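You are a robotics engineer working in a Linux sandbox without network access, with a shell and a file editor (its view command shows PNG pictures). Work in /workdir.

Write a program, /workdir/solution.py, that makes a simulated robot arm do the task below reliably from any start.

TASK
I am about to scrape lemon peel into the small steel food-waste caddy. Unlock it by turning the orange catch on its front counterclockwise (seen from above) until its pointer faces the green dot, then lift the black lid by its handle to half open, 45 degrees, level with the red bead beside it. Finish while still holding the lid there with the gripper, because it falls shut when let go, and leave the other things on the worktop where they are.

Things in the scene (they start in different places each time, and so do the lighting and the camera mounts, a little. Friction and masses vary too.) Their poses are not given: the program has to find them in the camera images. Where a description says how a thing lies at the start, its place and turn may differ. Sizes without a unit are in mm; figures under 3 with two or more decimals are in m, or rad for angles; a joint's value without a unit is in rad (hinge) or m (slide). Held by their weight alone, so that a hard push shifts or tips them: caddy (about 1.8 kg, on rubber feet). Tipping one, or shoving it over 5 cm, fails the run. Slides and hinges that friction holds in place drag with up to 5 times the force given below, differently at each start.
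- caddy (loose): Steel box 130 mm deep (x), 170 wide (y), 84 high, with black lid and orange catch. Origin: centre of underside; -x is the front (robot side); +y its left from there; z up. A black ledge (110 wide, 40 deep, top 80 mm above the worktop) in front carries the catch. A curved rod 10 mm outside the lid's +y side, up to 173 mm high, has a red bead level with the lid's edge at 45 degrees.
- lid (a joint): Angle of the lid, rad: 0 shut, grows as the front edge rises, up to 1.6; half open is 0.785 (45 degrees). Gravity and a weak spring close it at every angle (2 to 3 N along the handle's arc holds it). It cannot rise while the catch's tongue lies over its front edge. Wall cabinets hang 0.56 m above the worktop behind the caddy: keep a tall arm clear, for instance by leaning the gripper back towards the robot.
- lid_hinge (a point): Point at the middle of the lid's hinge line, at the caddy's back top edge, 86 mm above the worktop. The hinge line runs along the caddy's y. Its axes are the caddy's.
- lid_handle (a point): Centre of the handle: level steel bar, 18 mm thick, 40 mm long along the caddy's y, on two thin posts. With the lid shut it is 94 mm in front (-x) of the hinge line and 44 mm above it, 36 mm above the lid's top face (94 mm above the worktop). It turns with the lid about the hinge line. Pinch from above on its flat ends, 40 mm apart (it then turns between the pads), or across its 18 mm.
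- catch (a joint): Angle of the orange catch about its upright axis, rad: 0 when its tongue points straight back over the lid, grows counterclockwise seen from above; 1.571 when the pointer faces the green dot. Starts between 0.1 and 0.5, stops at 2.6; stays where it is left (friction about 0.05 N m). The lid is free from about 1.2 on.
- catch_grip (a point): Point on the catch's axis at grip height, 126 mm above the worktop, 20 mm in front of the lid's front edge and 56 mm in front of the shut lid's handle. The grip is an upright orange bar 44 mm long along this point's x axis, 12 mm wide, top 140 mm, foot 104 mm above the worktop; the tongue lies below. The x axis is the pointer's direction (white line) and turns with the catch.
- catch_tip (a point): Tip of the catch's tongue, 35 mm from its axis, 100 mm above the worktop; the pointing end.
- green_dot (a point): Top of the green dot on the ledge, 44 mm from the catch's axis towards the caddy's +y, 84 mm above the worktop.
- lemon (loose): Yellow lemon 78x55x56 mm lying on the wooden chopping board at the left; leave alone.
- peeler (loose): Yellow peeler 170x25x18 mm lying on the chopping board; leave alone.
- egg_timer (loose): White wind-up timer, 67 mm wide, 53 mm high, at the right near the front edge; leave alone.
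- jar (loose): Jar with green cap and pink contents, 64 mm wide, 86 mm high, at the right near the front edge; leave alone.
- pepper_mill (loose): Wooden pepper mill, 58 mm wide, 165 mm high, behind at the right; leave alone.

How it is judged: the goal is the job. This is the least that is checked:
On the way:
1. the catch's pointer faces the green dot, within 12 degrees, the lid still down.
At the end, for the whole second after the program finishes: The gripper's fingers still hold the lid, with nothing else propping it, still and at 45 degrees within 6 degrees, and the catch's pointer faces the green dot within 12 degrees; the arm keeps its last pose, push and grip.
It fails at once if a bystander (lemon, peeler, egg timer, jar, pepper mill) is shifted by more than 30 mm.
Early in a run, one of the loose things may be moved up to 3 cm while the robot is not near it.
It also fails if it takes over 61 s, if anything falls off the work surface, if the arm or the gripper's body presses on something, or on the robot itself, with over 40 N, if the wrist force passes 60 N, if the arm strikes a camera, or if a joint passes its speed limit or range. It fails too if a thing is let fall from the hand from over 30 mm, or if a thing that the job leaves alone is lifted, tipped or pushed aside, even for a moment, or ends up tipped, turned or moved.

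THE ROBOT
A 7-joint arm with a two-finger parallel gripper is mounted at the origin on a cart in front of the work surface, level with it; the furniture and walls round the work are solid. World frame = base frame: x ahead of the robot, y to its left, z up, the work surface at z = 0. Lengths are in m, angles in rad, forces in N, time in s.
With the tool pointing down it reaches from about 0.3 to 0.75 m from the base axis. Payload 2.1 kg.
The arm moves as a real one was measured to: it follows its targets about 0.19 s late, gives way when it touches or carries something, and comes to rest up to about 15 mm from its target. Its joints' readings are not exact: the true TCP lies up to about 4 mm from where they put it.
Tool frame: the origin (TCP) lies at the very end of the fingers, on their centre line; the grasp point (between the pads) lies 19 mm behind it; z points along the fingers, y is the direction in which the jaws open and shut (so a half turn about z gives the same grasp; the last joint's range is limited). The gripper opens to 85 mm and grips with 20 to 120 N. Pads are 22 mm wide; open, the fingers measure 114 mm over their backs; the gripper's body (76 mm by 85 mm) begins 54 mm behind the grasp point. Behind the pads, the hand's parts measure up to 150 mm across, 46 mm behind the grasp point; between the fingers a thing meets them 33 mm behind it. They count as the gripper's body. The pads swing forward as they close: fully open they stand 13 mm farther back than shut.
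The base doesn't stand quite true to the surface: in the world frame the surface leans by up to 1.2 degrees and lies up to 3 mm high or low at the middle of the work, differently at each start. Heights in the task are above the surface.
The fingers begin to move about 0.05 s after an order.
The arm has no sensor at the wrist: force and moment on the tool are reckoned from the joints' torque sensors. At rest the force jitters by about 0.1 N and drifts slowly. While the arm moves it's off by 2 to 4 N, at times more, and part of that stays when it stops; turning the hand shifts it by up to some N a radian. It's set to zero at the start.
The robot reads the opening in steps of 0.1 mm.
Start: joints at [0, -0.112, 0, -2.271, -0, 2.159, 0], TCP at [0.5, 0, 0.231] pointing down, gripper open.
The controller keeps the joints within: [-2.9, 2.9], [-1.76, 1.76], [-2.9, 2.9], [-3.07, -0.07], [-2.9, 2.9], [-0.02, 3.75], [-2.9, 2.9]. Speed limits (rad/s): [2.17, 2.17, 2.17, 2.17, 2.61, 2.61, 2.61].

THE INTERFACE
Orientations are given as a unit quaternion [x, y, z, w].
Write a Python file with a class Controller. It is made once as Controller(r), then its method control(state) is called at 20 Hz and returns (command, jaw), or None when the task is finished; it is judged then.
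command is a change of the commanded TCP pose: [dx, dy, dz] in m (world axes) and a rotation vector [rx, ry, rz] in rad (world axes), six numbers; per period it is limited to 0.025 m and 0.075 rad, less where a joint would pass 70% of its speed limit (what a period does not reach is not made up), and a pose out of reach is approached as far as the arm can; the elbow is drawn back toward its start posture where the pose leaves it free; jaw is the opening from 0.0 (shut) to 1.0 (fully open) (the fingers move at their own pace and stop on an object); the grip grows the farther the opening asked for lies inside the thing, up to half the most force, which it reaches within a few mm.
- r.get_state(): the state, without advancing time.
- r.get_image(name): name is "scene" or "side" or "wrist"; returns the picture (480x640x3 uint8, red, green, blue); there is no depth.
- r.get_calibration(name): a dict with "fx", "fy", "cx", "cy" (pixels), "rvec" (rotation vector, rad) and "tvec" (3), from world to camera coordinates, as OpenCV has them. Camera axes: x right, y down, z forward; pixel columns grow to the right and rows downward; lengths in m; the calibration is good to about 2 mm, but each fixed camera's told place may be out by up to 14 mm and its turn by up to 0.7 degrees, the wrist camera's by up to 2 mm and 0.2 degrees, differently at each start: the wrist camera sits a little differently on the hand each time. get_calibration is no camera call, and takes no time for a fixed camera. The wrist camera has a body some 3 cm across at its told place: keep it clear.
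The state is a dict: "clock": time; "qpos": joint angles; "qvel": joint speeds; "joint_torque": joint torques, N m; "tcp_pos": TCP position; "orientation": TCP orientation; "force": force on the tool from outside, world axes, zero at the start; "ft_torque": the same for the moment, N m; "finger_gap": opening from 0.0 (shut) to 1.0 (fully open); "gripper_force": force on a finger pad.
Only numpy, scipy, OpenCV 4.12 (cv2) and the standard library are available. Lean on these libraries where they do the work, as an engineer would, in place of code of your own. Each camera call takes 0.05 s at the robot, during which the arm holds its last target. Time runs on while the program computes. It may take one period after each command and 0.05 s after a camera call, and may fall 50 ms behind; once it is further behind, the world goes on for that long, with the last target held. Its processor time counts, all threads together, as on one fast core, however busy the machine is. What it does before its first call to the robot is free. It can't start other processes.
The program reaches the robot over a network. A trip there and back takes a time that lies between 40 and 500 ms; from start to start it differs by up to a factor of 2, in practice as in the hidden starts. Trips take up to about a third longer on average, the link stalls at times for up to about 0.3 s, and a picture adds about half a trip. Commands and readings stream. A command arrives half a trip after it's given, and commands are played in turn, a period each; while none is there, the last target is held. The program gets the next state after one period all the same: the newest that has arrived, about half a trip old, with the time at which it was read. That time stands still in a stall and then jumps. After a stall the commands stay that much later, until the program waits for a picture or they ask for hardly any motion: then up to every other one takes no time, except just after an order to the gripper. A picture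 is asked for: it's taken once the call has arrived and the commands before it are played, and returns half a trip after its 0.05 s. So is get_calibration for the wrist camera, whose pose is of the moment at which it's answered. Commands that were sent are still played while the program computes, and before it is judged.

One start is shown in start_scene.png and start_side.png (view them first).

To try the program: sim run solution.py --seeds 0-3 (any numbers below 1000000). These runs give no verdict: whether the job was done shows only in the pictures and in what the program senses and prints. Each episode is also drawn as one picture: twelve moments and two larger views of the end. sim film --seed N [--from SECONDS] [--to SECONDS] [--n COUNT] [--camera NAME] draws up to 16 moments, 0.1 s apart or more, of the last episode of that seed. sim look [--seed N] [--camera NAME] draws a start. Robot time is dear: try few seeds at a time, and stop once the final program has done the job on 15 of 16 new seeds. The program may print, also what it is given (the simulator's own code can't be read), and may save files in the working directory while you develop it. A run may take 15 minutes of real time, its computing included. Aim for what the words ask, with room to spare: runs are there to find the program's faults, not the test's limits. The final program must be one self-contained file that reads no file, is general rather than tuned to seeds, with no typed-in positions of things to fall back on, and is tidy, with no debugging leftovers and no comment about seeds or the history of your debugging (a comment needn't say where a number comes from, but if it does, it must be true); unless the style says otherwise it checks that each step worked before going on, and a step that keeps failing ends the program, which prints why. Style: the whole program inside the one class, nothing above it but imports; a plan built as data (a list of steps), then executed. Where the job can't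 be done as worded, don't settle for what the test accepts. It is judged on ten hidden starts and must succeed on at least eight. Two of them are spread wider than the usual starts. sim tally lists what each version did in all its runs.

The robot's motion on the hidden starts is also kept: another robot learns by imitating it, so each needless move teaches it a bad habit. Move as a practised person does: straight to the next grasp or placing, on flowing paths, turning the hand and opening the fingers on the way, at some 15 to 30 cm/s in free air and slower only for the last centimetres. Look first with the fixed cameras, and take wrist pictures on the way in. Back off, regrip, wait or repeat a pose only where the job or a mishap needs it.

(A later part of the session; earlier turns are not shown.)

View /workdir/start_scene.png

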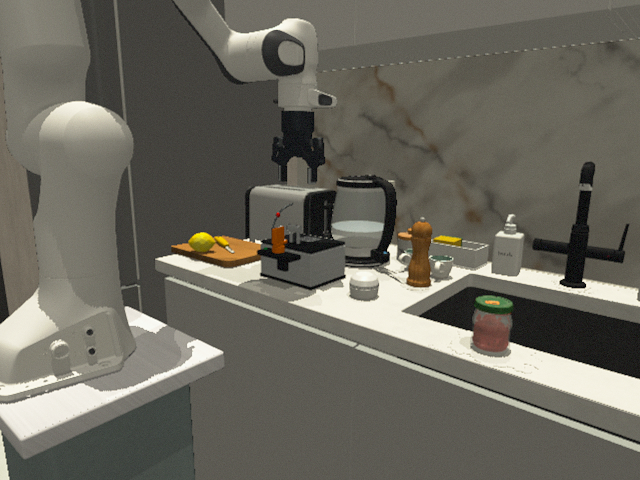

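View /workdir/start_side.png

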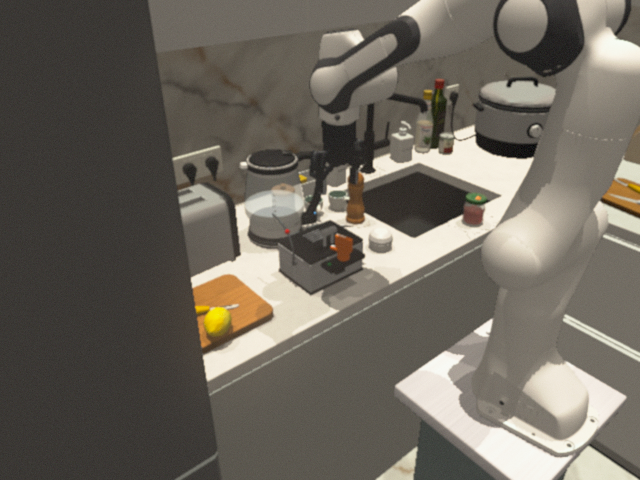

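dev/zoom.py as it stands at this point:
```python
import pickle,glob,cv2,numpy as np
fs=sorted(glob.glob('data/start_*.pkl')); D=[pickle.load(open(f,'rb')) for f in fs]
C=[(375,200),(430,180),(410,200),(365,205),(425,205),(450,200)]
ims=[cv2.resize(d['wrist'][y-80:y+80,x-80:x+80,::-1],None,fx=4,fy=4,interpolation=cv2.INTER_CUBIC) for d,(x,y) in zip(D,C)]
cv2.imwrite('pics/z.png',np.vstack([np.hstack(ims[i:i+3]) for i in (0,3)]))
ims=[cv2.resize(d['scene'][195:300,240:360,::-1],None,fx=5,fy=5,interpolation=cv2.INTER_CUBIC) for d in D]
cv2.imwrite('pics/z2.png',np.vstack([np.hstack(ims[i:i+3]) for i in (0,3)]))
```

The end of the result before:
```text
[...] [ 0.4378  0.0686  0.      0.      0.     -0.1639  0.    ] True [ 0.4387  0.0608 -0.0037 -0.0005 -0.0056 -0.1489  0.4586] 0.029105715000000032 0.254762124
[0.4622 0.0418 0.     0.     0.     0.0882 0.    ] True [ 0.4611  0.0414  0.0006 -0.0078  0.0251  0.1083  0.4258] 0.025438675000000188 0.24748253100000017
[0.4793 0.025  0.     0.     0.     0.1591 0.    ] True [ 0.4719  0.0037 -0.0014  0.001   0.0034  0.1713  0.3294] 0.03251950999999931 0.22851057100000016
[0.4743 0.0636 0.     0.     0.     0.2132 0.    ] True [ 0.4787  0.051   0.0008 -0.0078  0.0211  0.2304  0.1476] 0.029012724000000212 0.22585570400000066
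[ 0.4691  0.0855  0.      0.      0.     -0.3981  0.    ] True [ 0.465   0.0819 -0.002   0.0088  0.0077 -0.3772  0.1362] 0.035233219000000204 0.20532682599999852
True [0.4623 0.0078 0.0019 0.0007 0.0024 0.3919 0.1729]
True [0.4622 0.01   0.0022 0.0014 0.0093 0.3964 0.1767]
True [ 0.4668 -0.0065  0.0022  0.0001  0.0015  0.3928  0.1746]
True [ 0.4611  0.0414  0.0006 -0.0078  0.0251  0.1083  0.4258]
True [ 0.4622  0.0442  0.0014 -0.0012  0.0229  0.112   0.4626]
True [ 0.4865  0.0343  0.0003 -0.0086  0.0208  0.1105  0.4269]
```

```bash
cd /workdir; sim film --seed 1 --from 1.5 --to 9 --n 16 --camera side
```

```text
picture: /workdir/pics/part_0_1.png
```

View /workdir/pics/part_0_1.png

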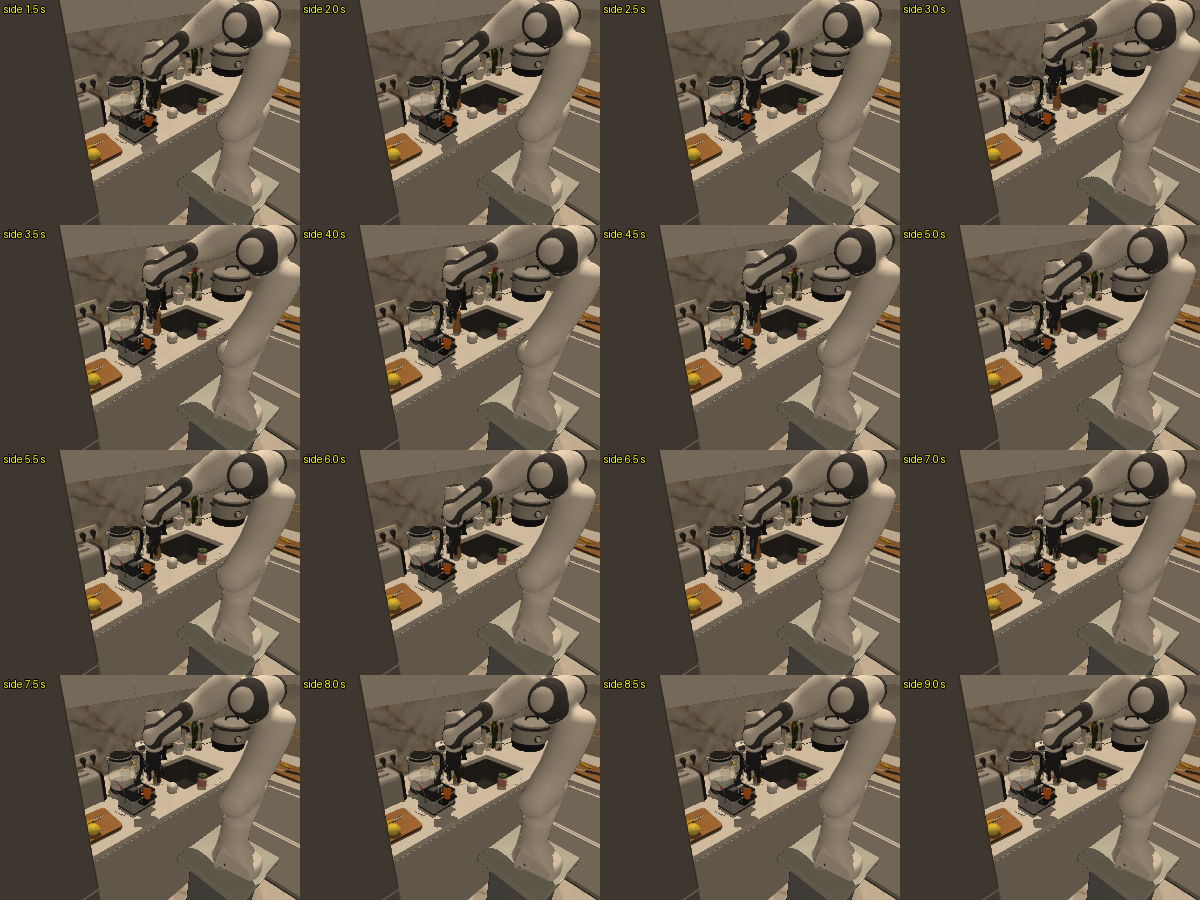

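```bash
cd /workdir; cat > dev/go.sh <<'E'
cd /workdir; mkdir -p data/old; mv data/run_* data/old/ 2>/dev/null; cat solution.py dev/wrap.py > dev/trial.py; sim run dev/trial.py --seeds $1
E
cat > dev/pl.py <<'E'
import pickle,glob,sys,numpy as np
from scipy.spatial.transform import Rotation as Rot
np.set_printoptions(precision=1,suppress=True,linewidth=200,formatter={'float':'{:6.1f}'.format})
f=sorted(glob.glob('data/run_*.pkl'))[int(sys.argv[1])]
for l in pickle.load(open(f,'rb'))['log'][::int(sys.argv[2])]:
    e=(Rot.from_quat(l['orientation'])*Rot.from_quat([1,0,0,0])).as_euler('ZYX',degrees=True)
    print('%5.2f'%l['clock'],l['step'][:5],l['target']*[1e3,1e3,1e3,57.3,57.3],np.r_[l['tcp_pos']*1e3,e[0],-e[1],e[2]],l['force'],'%.1f %.1f %.0f'%(l['opening']*1e3,l['finger_gap']*85,l['gripper_force']))
E
bash dev/go.sh 0; python3 dev/pl.py 0 2
```

```text
seed 0: ran (16.09 s, 0.62 s of it while the program computed)
  peaks (forces smoothed over 0.04 s; joint_speed as a share of its limit): {'wrist_N': 21.15, 'joint_speed': 0.53}
  printed:
    rough [0.4674 0.0152 0.     0.     0.     0.3776 0.    ]
    look t=0.51 True [0.4623 0.0078 0.0019 0.0006 0.0023 0.3918 0.1698] cpu 0.28
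    look t=1.90 True [0.4624 0.0099 0.0031 0.0017 0.0086 0.3977 0.1926] cpu 0.19
    grip the catch t=3.21 miss [-1.1875 -1.6358 -0.1017 -8.4667 -0.7549] gap 11.2 F 59
    Could not turn the catch: it slipped from the fingers.
    look t=6.78 False [0.4624 0.0099 0.0031 0.0017 0.0086 0.3977 1.547 ] cpu 0.23
    Could not reach for the catch: the wrist camera does not show the caddy.
    rough [0.4867 0.0203 0.     0.     0.     0.6261 0.    ]
    look t=7.39 False [0.4867 0.0203 0.     0.     0.     0.6261 0.    ] cpu 0.38
    look t=10.10 False [0.4867 0.0203 0.     0.     0.     0.6261 0.    ] cpu 0.07
    Could not find the caddy: the wrist camera does not show it.
    rough None
    look t=10.60 False [0.4867 0.0203 0.     0.     0.     0.6261 0.    ] cpu 0.07
    look t=12.13 False [0.4867 0.0203 0.     0.     0.     0.6261 0.    ] cpu 0.05
    Could not find the caddy: the wrist camera does not show it.
    rough None
    look t=12.62 False [0.4867 0.0203 0.     0.     0.     0.6261 0.    ] cpu 0.11
    look t=14.20 False [0.4867 0.0203 0.     0.     0.     0.6261 0.    ] cpu 0.12
    Could not find the caddy: the wrist camera does not show it.
    Giving up: out of tries or time.
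    end t=13.97 lid(kin) 52.3
seed 0 drawn, picture: /workdir/pics/film_9_0.png
1 run
 0.00 reach [ 499.4    0.1  229.2    0.2   -0.2] [ 499.7    0.0  229.6   -0.0   -0.2   -0.0] [   0.0    0.0    0.0] 44.0 85.0 0
 0.67 reach [ 496.5    0.7  224.7    2.8   -0.2] [ 499.7   -0.0  229.6    0.0   -0.2   -0.0] [  -0.2   -0.2    0.0] 44.0 85.0 0
 0.78 reach [ 489.6    2.1  214.5    8.7   -0.1] [ 499.7   -0.0  229.6   -0.0   -0.2    0.0] [  -0.0   -0.3   -0.2] 44.0 74.0 0
 0.88 reach [ 481.1    3.9  201.7   16.1   -0.1] [ 499.1   -0.0  228.9    0.4   -0.3    0.0] [   0.3   -0.0    0.9] 44.0 60.0 0
 0.97 reach [ 472.7    5.7  189.0   23.5   -0.1] [ 496.6    0.0  226.1    2.4   -0.6    0.0] [   0.3    0.3   -0.2] 44.0 46.4 0
 1.07 reach [ 465.8    7.2  178.7   29.4   -0.0] [ 492.6    0.3  218.3    7.0   -0.8    0.1] [  -0.5   -0.4    0.8] 44.0 44.0 0
 1.17 reach [ 462.9    7.8  174.2   32.0   -0.0] [ 486.4    1.7  205.8   13.2   -0.9    0.2] [  -2.1    0.6    0.5] 44.0 44.0 0
 1.27 reach [ 462.6    7.9  173.9   32.2    0.0] [ 477.8    4.2  190.1   20.5   -1.0    0.4] [  -2.7    0.1    1.0] 44.0 44.0 0
 1.38 reach [ 462.6    7.9  173.9   32.2    0.0] [ 470.1    6.4  177.6   26.0   -1.1    0.5] [  -4.1    0.4   -2.9] 44.0 44.0 0
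 1.48 reach [ 462.6    7.9  173.9   32.2    0.0] [ 465.0    7.7  170.2   29.2   -1.2    0.7] [  -4.2    0.3   -1.6] 44.0 44.0 0
 1.57 reach [ 462.6    7.9  173.9   32.2    0.0] [ 463.4    8.1  168.0   30.5   -1.2    0.7] [  -4.7    0.3   -1.0] 44.0 44.0 0
 1.68 grip  [ 462.8    8.0  173.4   32.3    0.1] [ 463.5    8.0  168.7   31.1   -1.1    0.7] [  -3.3    1.1   -1.1] 44.0 44.0 0
 2.11 grip  [ 464.3    9.0  168.7   33.0    0.5] [ 464.3    8.0  170.8   31.4   -0.9    0.5] [  -2.6    1.0   -2.0] 44.0 44.0 0
 2.21 grip  [ 465.8   10.0  157.7   33.7    0.9] [ 464.3    8.0  170.8   31.4   -0.9    0.5] [  -2.8    1.3   -1.9] 44.0 44.0 0
 2.30 grip  [ 466.0   10.1  143.7   33.8    1.0] [ 464.7    8.0  170.5   31.7   -0.8    0.5] [  -3.7    1.7   -1.4] 44.0 44.0 0
 2.41 grip  [ 466.0   10.1  129.8   33.8    1.0] [ 465.6    8.1  167.9   32.4   -0.3    0.2] [  -4.2    0.4   -1.4] 44.0 44.0 0
 2.51 grip  [ 466.0   10.1  118.7   33.8    1.0] [ 465.3    8.1  160.9   32.9    0.2   -0.1] [  -3.7   -0.9   -0.6] 44.0 44.0 0
 2.60 grip  [ 466.0   10.1  114.0   33.8    1.0] [ 464.3    8.0  150.2   33.1    0.4   -0.2] [  -3.6    0.2   -0.8] 44.0 44.0 0
 2.71 grip  [ 466.0   10.1  113.6   33.8    1.0] [ 463.1    8.0  135.0   33.3    0.3   -0.2] [  -4.1   -0.4   -1.9] 44.0 44.0 0
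 2.81 grip  [ 466.0   10.1  113.6   33.8    1.0] [ 462.4    8.0  122.5   33.3    0.2   -0.1] [  -4.6   -0.5   -1.9] 4.0 44.0 0
 2.90 grip  [ 466.0   10.1  113.6   33.8    1.0] [ 462.2    8.0  115.1   33.4   -0.0    0.0] [  -3.1   -0.0   -1.4] 4.0 44.0 0
 3.00 grip  [ 466.0   10.1  113.6   33.8    1.0] [ 462.2    8.0  111.9   33.4   -0.1    0.1] [  -2.9    0.6   -1.3] 4.0 34.5 0
 3.11 grip  [ 466.0   10.1  113.6   33.8    1.0] [ 462.4    8.0  111.8   33.4   -0.1    0.1] [  -2.4    0.9   -1.2] 4.0 18.3 0
 3.21 turn  [ 466.0   10.1  113.6   34.1    1.0] [ 462.3    8.5  112.0   33.3   -0.0    0.1] [  -4.6    0.8    0.6] 4.0 11.2 59
 3.30 turn  [ 466.1   10.1  113.6   36.9    1.0] [ 462.3    8.5  112.0   33.3   -0.0    0.1] [  -4.4    0.2    0.2] 4.0 11.2 59
 3.40 turn  [ 466.3   10.0  113.6   43.3    1.0] [ 462.3    8.5  112.0   33.4   -0.0    0.1] [  -4.6    0.2    0.3] 4.0 11.2 59
 3.51 turn  [ 466.5    9.9  113.6   51.0    1.0] [ 462.3    8.5  112.0   34.3   -0.0    0.1] [  -5.4    1.0    0.3] 4.0 11.2 59
 3.60 turn  [ 466.8    9.8  113.6   58.7    1.0] [ 462.3    8.5  112.0   37.2   -0.0    0.1] [  -5.7   -0.7   -1.4] 4.0 11.2 59
 3.71 turn  [ 467.0    9.7  113.6   66.4    1.0] [ 462.8    7.5  112.2   43.0    0.2    0.2] [ -12.7   -1.2   10.6] 4.0 4.0 2823
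 3.81 turn  [ 467.3    9.8  113.6   74.0    1.0] [ 461.2    8.3  113.2   49.6    0.4    0.7] [  -8.9   -2.5    7.0] 4.0 4.0 2977
 3.91 turn  [ 467.6    9.8  113.6   81.7    1.0] [ 461.4    8.7  114.3   56.6    0.6    0.7] [  -6.9   -1.2    5.1] 4.0 4.0 2911
 4.01 turn  [ 467.8    9.9  113.6   89.4    1.0] [ 462.6    9.0  115.1   64.1    0.8    0.5] [  -5.6   -0.4    1.4] 4.0 4.0 2872
 4.10 turn  [ 468.1   10.0  113.6   97.0    1.0] [ 463.1    8.7  115.3   71.0    0.9    0.4] [  -5.8   -4.4    1.1] 4.0 4.0 2859
 4.21 turn  [ 468.3   10.1  113.6  104.7    1.0] [ 463.3    7.1  114.8   79.2    0.9    0.3] [  -5.5   -5.4    0.9] 4.0 4.0 2850
 4.31 turn  [ 468.5   10.2  113.6  111.1    1.0] [ 463.5    5.3  114.2   86.8    0.9    0.2] [  -6.3   -8.3   -0.5] 4.0 4.0 2848
 4.40 turn  [ 468.6   10.3  113.6  114.0    1.0] [ 463.9    3.7  113.8   93.7    1.0    0.2] [  -7.1  -10.0    0.1] 4.0 4.0 2868
 4.51 turn  [ 468.6   10.3  113.6  114.2    1.0] [ 464.7    2.2  113.2  101.6    1.0    0.1] [  -6.1  -12.1    0.9] 4.0 4.0 2844
 4.60 turn  [ 468.6   10.3  113.6  114.2    1.0] [ 465.4    1.6  112.6  107.0    1.0    0.1] [  -6.1  -11.7    0.5] 4.0 4.0 2837
 4.71 turn  [ 468.6   10.3  113.6  114.2    1.0] [ 466.0    1.5  112.1  110.6    1.0    0.1] [  -5.8  -11.6    1.3] 4.0 4.0 2838
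 4.81 reach [ 468.6   10.3  113.6  114.2    1.0] [ 466.3    1.5  112.0  111.9    1.1    0.1] [  -6.4  -12.5    0.1] 26.0 4.0 2838
 4.91 reach [ 468.6   10.3  113.6  114.2    1.0] [ 465.8    1.3  111.8  112.5    1.1    0.2] [  -9.1  -15.3    3.5] 26.0 6.4 2851
 5.00 reach [ 468.6   10.3  116.8  114.2    1.0] [ 462.9    0.5  111.8  112.7    1.3    0.8] [ -12.8  -14.2    6.3] 26.0 19.6 2843
 5.11 reach [ 468.6   10.3  129.7  114.2    1.0] [ 460.5    0.0  111.8  112.8    1.5    1.2] [  -9.6  -12.9    5.0] 26.0 25.9 2839
 5.21 reach [ 468.6   10.3  149.5  114.2    1.0] [ 460.5    0.0  111.9  112.8    1.5    1.2] [ -10.0  -13.0    4.4] 26.0 25.9 2840
 5.29 reach [ 467.4   10.3  166.7  113.6    0.8] [ 460.4    0.1  112.2  112.8    1.6    1.3] [  -7.1  -12.7   -2.9] 44.0 25.9 2837
 5.41 reach [ 464.6   10.2  174.4  112.1    0.2] [ 459.3    0.6  113.6  112.8    1.8    1.9] [  -7.1  -10.2  -12.9] 44.0 28.4 2843
 5.50 reach [ 463.5   10.1  175.1  111.4    0.0] [ 454.3    2.3  114.6  113.0    2.4    3.1] [  -7.4   -7.2  -20.4] 44.0 41.6 2840
 5.61 reach [ 463.5   10.1  175.1  111.4    0.0] [ 451.2    6.1  119.6  113.1    2.7    3.9] [  -8.5   -5.4  -19.2] 44.0 43.9 2837
 5.70 reach [ 463.5   10.1  175.1  111.4    0.0] [ 449.4    8.4  125.8  112.6    2.5    4.1] [  -8.0   -6.9  -19.7] 44.0 43.9 2835
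 5.80 reach [ 463.5   10.1  175.1  111.4    0.0] [ 449.2    9.3  132.0  112.1    2.2    4.0] [  -8.5   -5.1  -18.2] 44.0 43.9 2834
 5.90 reach [ 463.5   10.1  175.1  111.4    0.0] [ 449.9    9.3  135.6  111.9    2.1    3.8] [  -7.3   -6.8  -17.5] 44.0 43.9 2834
 6.00 reach [ 463.5   10.1  175.1  111.4    0.0] [ 450.2    9.3  136.6  111.8    2.0    3.7] [  -6.6   -6.6  -17.9] 44.0 43.9 2834
 6.10 reach [ 463.5   10.1  175.1  111.4    0.0] [ 449.8    9.3  136.5  111.7    2.1    3.8] [  -7.5   -5.8  -19.0] 44.0 43.9 2835
 6.21 reach [ 463.5   10.1  175.1  111.4    0.0] [ 449.2    9.3  136.2  111.7    2.1    3.9] [  -6.9   -6.5  -19.1] 44.0 43.9 2835
 6.30 reach [ 463.5   10.1  175.1  111.4    0.0] [ 449.1    9.2  136.1  111.7    2.1    3.9] [  -6.9   -6.3  -19.3] 44.0 43.9 2835
 6.39 reach [ 463.5   10.1  175.1  111.4    0.0] [ 449.0    9.2  136.1  111.7    2.1    3.9] [  -6.7   -6.4  -19.1] 44.0 43.9 2834
 6.50 reach [ 463.5   10.1  175.1  111.4    0.0] [ 449.0    9.2  136.1  111.7    2.1    3.9] [  -6.6   -6.0  -19.1] 44.0 43.9 2835
 7.66 find  [ 464.3   10.6  175.9  110.3    0.0] [ 449.0    9.2  136.1  111.7    2.1    3.9] [  -6.7   -5.8  -19.2] 85.0 43.9 2835
 7.75 find  [ 467.7   12.7  179.3  105.6    0.0] [ 448.6    9.2  136.0  111.7    2.1    4.0] [  -8.3   -7.4  -18.1] 85.0 46.4 2836
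 7.86 find  [ 473.1   16.0  184.6   98.3    0.0] [ 446.6    9.0  139.3  111.5    2.3    4.7] [  -7.7   -6.4  -20.9] 85.0 61.9 2836
 7.96 find  [ 478.7   19.3  190.1   90.7    0.0] [ 448.5    9.6  150.0  109.6    2.3    5.2] [ -10.5   -6.9  -18.7] 85.0 75.7 2834
 8.05 find  [ 484.3   22.7  195.6   83.1    0.0] [ 454.4   11.5  161.0  105.7    1.8    4.8] [  -7.2   -4.8  -16.4] 85.0 84.7 2833
 8.16 find  [ 489.9   26.1  201.2   75.6    0.0] [ 461.0   15.8  172.7   99.1    1.1    4.6] [  -9.9   -4.3  -17.0] 85.0 84.8 2837
 8.25 find  [ 495.5   29.5  206.7   68.0    0.0] [ 463.4   19.7  178.4   92.7    0.5    4.8] [ -10.8   -5.3  -16.7] 85.0 84.8 2834
 8.36 find  [ 501.1   32.9  212.2   60.4    0.0] [ 467.5   23.7  184.5   84.8   -0.2    4.6] [  -7.8   -4.0  -19.0] 85.0 84.8 2833
 8.46 find  [ 506.7   36.2  217.7   52.8    0.0] [ 472.8   26.8  190.7   77.3   -0.8    4.2] [  -6.8   -3.0  -18.4] 85.0 84.8 2838
 8.55 find  [ 512.3   39.6  223.2   45.2    0.0] [ 478.6   29.3  196.6   70.3   -1.2    3.8] [  -8.0   -1.0  -18.0] 85.0 85.0 2836
 8.66 find  [ 516.9   42.4  227.8   38.9    0.0] [ 485.9   32.5  203.3   62.1   -1.7    3.4] [  -7.6   -1.9  -18.2] 85.0 85.0 2834
 8.76 find  [ 518.9   43.7  229.8   36.1    0.0] [ 492.5   35.6  209.0   54.5   -2.0    3.0] [  -4.9   -1.2  -19.4] 85.0 85.0 2831
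 8.86 find  [ 519.1   43.8  230.0   35.9    0.0] [ 497.4   39.2  214.0   47.7   -2.4    2.8] [  -9.1    0.6  -12.8] 85.0 85.0 2830
 8.96 find  [ 519.1   43.8  230.0   35.9    0.0] [ 496.0   44.7  217.4   42.9   -3.4    3.2] [ -10.9    2.4  -17.6] 85.0 85.0 2828
 9.05 find  [ 519.1   43.8  230.0   35.9    0.0] [ 496.3   49.5  218.6   40.8   -3.6    3.2] [ -10.5    4.6  -18.7] 85.0 85.0 2829
 9.15 find  [ 519.1   43.8  230.0   35.9    0.0] [ 496.9   52.8  218.7   39.7   -3.6    3.3] [  -9.7    5.8  -17.2] 85.0 85.0 2828
 9.25 find  [ 519.1   43.8  230.0   35.9    0.0] [ 497.0   53.6  218.6   39.4   -3.6    3.4] [ -10.2    5.2  -15.9] 85.0 85.0 2829
 9.34 find  [ 519.1   43.8  230.0   35.9    0.0] [ 497.1   53.8  218.7   39.3   -3.6    3.4] [  -9.3    5.5  -16.0] 85.0 85.0 2829
 9.45 find  [ 519.1   43.8  230.0   35.9    0.0] [ 497.1   53.9  218.7   39.3   -3.6    3.4] [  -9.5    5.4  -16.5] 85.0 85.0 2828
 9.56 find  [ 519.1   43.8  230.0   35.9    0.0] [ 497.1   54.0  218.7   39.3   -3.6    3.4] [  -9.3    5.2  -16.5] 85.0 85.0 2828
 9.66 find  [ 519.1   43.8  230.0   35.9    0.0] [ 497.1   54.2  218.7   39.2   -3.6    3.4] [  -9.5    4.4  -16.4] 85.0 85.0 2828
 9.75 find  [ 519.1   43.8  230.0   35.9    0.0] [ 497.1   54.4  218.7   39.2   -3.6    3.4] [  -9.6    4.0  -16.5] 85.0 85.0 2828
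 9.85 find  [ 519.1   43.8  230.0   35.9    0.0] [ 497.1   54.5  218.7   39.2   -3.6    3.4] [  -9.0    4.2  -16.0] 85.0 85.0 2828
10.72 find  [ 519.1   43.8  230.0   35.9    0.0] [ 497.2   54.9  218.7   39.1   -3.6    3.4] [  -9.3    3.9  -15.7] 85.0 85.0 2828
10.82 find  [ 519.1   43.8  230.0   35.9    0.0] [ 498.1   54.6  219.2   38.8   -3.5    3.4] [ -13.7    5.5  -14.0] 85.0 85.0 2831
10.92 find  [ 519.1   43.8  230.0   35.9    0.0] [ 499.3   54.2  220.5   38.2   -3.3    3.9] [ -13.7    7.9  -15.3] 85.0 85.0 2832
11.00 find  [ 519.1   43.8  230.0   35.9    0.0] [ 499.7   54.6  221.1   38.0   -3.3    4.2] [ -13.6    8.1  -16.3] 85.0 85.0 2831
11.12 find  [ 519.1   43.8  230.0   35.9    0.0] [ 499.9   54.8  221.5   37.9   -3.3    4.3] [ -14.3    7.2  -16.5] 85.0 85.0 2830
11.21 find  [ 519.1   43.8  230.0   35.9    0.0] [ 499.9   54.8  221.4   37.9   -3.3    4.3] [ -14.3    7.3  -16.5] 85.0 85.0 2831
11.32 find  [ 519.1   43.8  230.0   35.9    0.0] [ 499.9   54.8  221.4   37.9   -3.3    4.3] [ -14.6    7.1  -16.7] 85.0 85.0 2830
11.40 find  [ 519.1   43.8  230.0   35.9    0.0] [ 499.9   54.8  221.4   37.9   -3.3    4.3] [ -14.7    7.1  -16.2] 85.0 85.0 2831
11.51 find  [ 519.1   43.8  230.0   35.9    0.0] [ 499.9   54.8  221.4   37.9   -3.3    4.3] [ -14.5    7.2  -16.6] 85.0 85.0 2831
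11.60 find  [ 519.1   43.8  230.0   35.9    0.0] [ 499.9   54.8  221.4   37.9   -3.3    4.3] [ -14.7    7.2  -16.5] 85.0 85.0 2831
11.71 find  [ 519.1   43.8  230.0   35.9    0.0] [ 499.9   54.8  221.4   37.9   -3.3    4.3] [ -14.6    7.3  -16.4] 85.0 85.0 2831
11.82 find  [ 519.1   43.8  230.0   35.9    0.0] [ 499.9   54.8  221.4   37.9   -3.3    4.3] [ -14.3    7.2  -16.8] 85.0 85.0 2831
11.91 find  [ 519.1   43.8  230.0   35.9    0.0] [ 499.9   54.8  221.4   37.9   -3.3    4.3] [ -14.6    7.2  -16.4] 85.0 85.0 2831
12.78 find  [ 519.1   43.8  230.0   35.9    0.0] [ 499.9   54.8  221.5   37.9   -3.3    4.3] [ -14.4    7.3  -16.5] 85.0 85.0 2831
12.88 find  [ 519.1   43.8  230.0   35.9    0.0] [ 500.5   54.6  221.7   37.8   -3.2    4.4] [ -17.0    8.5  -15.4] 85.0 85.0 2832
12.98 find  [ 519.1   43.8  230.0   35.9    0.0] [ 501.6   54.1  222.0   37.4   -3.1    4.8] [ -17.7    8.2  -13.9] 85.0 84.8 2833
13.07 find  [ 519.1   43.8  230.0   35.9    0.0] [ 502.1   54.2  222.1   37.3   -3.0    5.0] [ -16.7    8.8  -13.6] 85.0 84.8 2832
13.18 find  [ 519.1   43.8  230.0   35.9    0.0] [ 502.3   54.5  222.1   37.3   -3.0    5.1] [ -17.1    9.0  -13.7] 85.0 84.8 2832
13.28 find  [ 519.1   43.8  230.0   35.9    0.0] [ 502.4   54.6  222.0   37.3   -3.0    5.1] [ -17.2    8.3  -14.0] 85.0 84.8 2832
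13.38 find  [ 519.1   43.8  230.0   35.9    0.0] [ 502.4   54.6  222.0   37.3   -3.1    5.1] [ -17.4    8.4  -13.9] 85.0 84.8 2832
13.47 find  [ 519.1   43.8  230.0   35.9    0.0] [ 502.4   54.6  222.0   37.3   -3.0    5.1] [ -17.8    8.4  -13.8] 85.0 84.8 2832
13.57 find  [ 519.1   43.8  230.0   35.9    0.0] [ 502.4   54.6  222.0   37.3   -3.0    5.1] [ -17.6    8.4  -13.9] 85.0 84.8 2832
13.68 find  [ 519.1   43.8  230.0   35.9    0.0] [ 502.4   54.6  222.0   37.3   -3.0    5.1] [ -17.6    8.6  -13.7] 85.0 84.8 2832
13.78 find  [ 519.1   43.8  230.0   35.9    0.0] [ 502.4   54.6  222.0   37.3   -3.0    5.1] [ -17.7    8.5  -13.8] 85.0 84.8 2832
13.87 find  [ 519.1   43.8  230.0   35.9    0.0] [ 502.4   54.6  222.0   37.3   -3.0    5.1] [ -17.7    8.5  -13.6] 85.0 84.8 2832
13.97 find  [ 519.1   43.8  230.0   35.9    0.0] [ 502.4   54.6  222.0   37.3   -3.0    5.1] [ -17.9    8.5  -13.6] 85.0 84.8 2832
```

View /workdir/pics/film_9_0.png

```bash
cd /workdir; sim film --seed 0 --from 3.2 --to 4.3 --n 12 --camera wrist; python3 dev/pl.py 0 1 | sed -n 42,60p; python3 - <<'E'
import pickle,glob,cv2,numpy as np
d=pickle.load(open(sorted(glob.glob('data/run_*'))[0],'rb'))
w=[p['im'][:,:,::-1] for p in d['pics'] if p['name']=='wrist']
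cv2.imwrite('pics/z.png',np.vstack([np.hstack(w[1:3]),np.hstack([w[4],w[-1]])]))
E
```

View /workdir/pics/z.png

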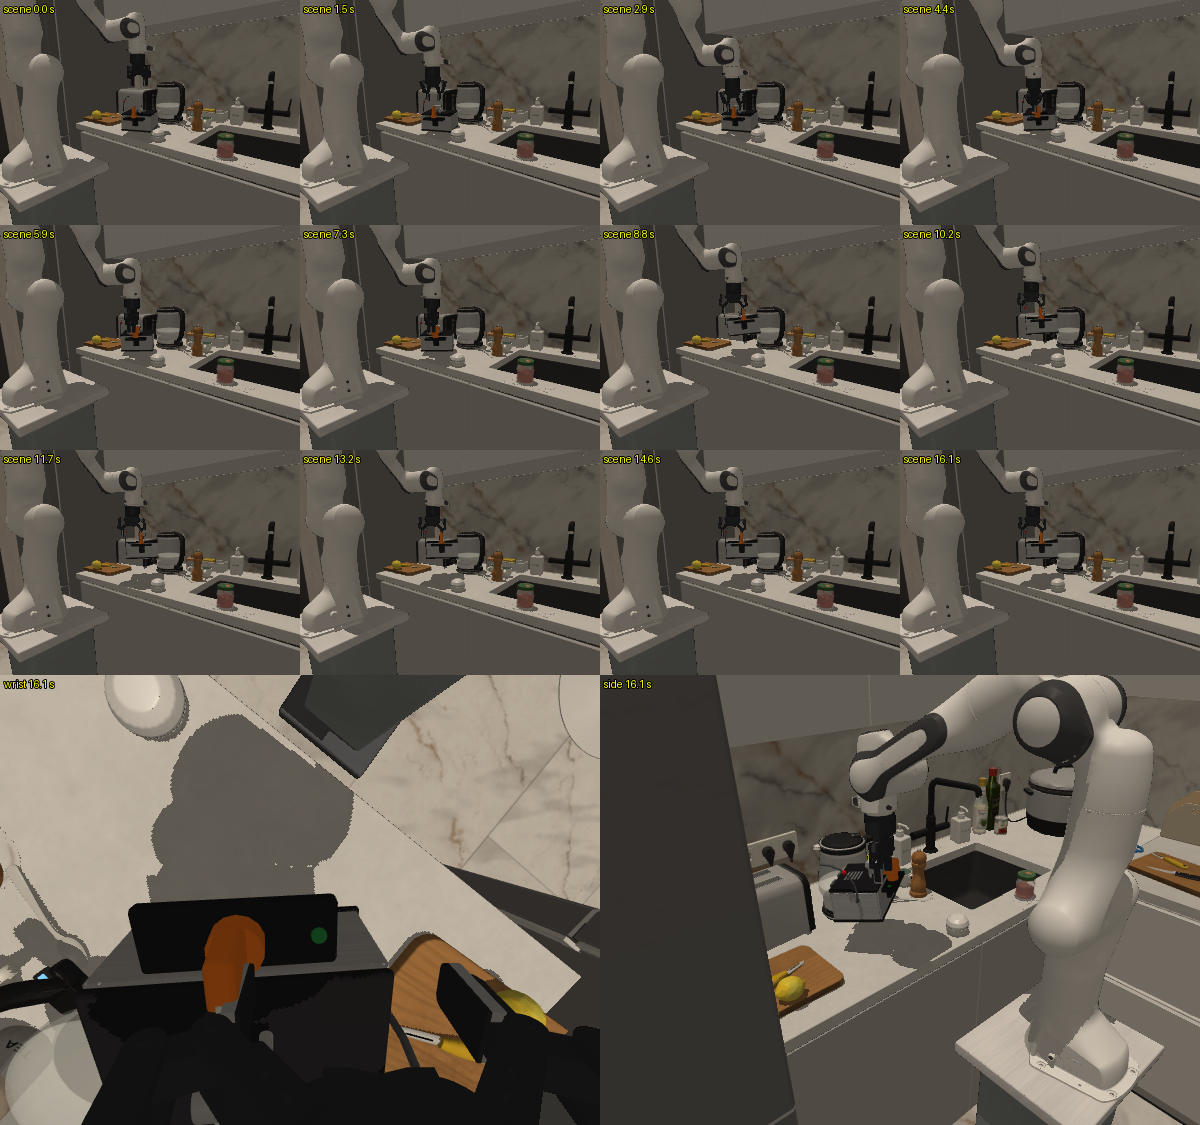

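```text
picture: /workdir/pics/part_1_0.png
 2.95 grip  [ 466.0   10.1  113.6   33.8    1.0] [ 462.2    8.0  112.9   33.4   -0.1    0.1] [  -2.8    0.6   -0.6] 4.0 41.6 0
 3.00 grip  [ 466.0   10.1  113.6   33.8    1.0] [ 462.2    8.0  111.9   33.4   -0.1    0.1] [  -2.9    0.6   -1.3] 4.0 34.5 0
 3.06 grip  [ 466.0   10.1  113.6   33.8    1.0] [ 462.2    8.0  111.7   33.4   -0.1    0.1] [  -2.7    0.7   -1.2] 4.0 25.8 0
 3.11 grip  [ 466.0   10.1  113.6   33.8    1.0] [ 462.4    8.0  111.8   33.4   -0.1    0.1] [  -2.4    0.9   -1.2] 4.0 18.3 0
 3.14 grip  [ 466.0   10.1  113.6   33.8    1.0] [ 462.4    8.0  111.8   33.4   -0.1    0.1] [  -7.8    6.5    5.7] 4.0 13.4 5
 3.21 turn  [ 466.0   10.1  113.6   34.1    1.0] [ 462.3    8.5  112.0   33.3   -0.0    0.1] [  -4.6    0.8    0.6] 4.0 11.2 59
 3.26 turn  [ 466.0   10.1  113.6   35.0    1.0] [ 462.3    8.5  112.0   33.3   -0.0    0.1] [  -4.3    0.3    0.4] 4.0 11.2 59
 3.30 turn  [ 466.1   10.1  113.6   36.9    1.0] [ 462.3    8.5  112.0   33.3   -0.0    0.1] [  -4.4    0.2    0.2] 4.0 11.2 59
 3.35 turn  [ 466.1   10.0  113.6   39.8    1.0] [ 462.3    8.5  112.0   33.3   -0.0    0.1] [  -4.4    0.2    0.5] 4.0 11.2 59
 3.40 turn  [ 466.3   10.0  113.6   43.3    1.0] [ 462.3    8.5  112.0   33.4   -0.0    0.1] [  -4.6    0.2    0.3] 4.0 11.2 59
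 3.46 turn  [ 466.4    9.9  113.6   47.2    1.0] [ 462.3    8.5  112.0   33.6   -0.0    0.1] [  -5.1    0.7    0.8] 4.0 11.2 59
 3.51 turn  [ 466.5    9.9  113.6   51.0    1.0] [ 462.3    8.5  112.0   34.3   -0.0    0.1] [  -5.4    1.0    0.3] 4.0 11.2 59
 3.56 turn  [ 466.6    9.8  113.6   54.8    1.0] [ 462.3    8.5  112.0   35.5   -0.0    0.1] [  -5.7    0.1   -0.3] 4.0 11.2 59
 3.60 turn  [ 466.8    9.8  113.6   58.7    1.0] [ 462.3    8.5  112.0   37.2   -0.0    0.1] [  -5.7   -0.7   -1.4] 4.0 11.2 59
 3.65 turn  [ 466.9    9.8  113.6   62.5    1.0] [ 463.2    7.8  112.0   39.6    0.1    0.0] [  -4.9   -5.5    1.4] 4.0 4.6 2139
 3.71 turn  [ 467.0    9.7  113.6   66.4    1.0] [ 462.8    7.5  112.2   43.0    0.2    0.2] [ -12.7   -1.2   10.6] 4.0 4.0 2823
 3.75 turn  [ 467.2    9.7  113.6   70.2    1.0] [ 461.9    8.0  112.5   45.6    0.2    0.4] [ -10.9   -1.1    5.6] 4.0 4.0 2987
 3.81 turn  [ 467.3    9.8  113.6   74.0    1.0] [ 461.2    8.3  113.2   49.6    0.4    0.7] [  -8.9   -2.5    7.0] 4.0 4.0 2977
 3.85 turn  [ 467.4    9.8  113.6   77.9    1.0] [ 461.1    8.6  113.8   52.5    0.5    0.7] [  -9.2   -2.2    7.4] 4.0 4.0 2944
```

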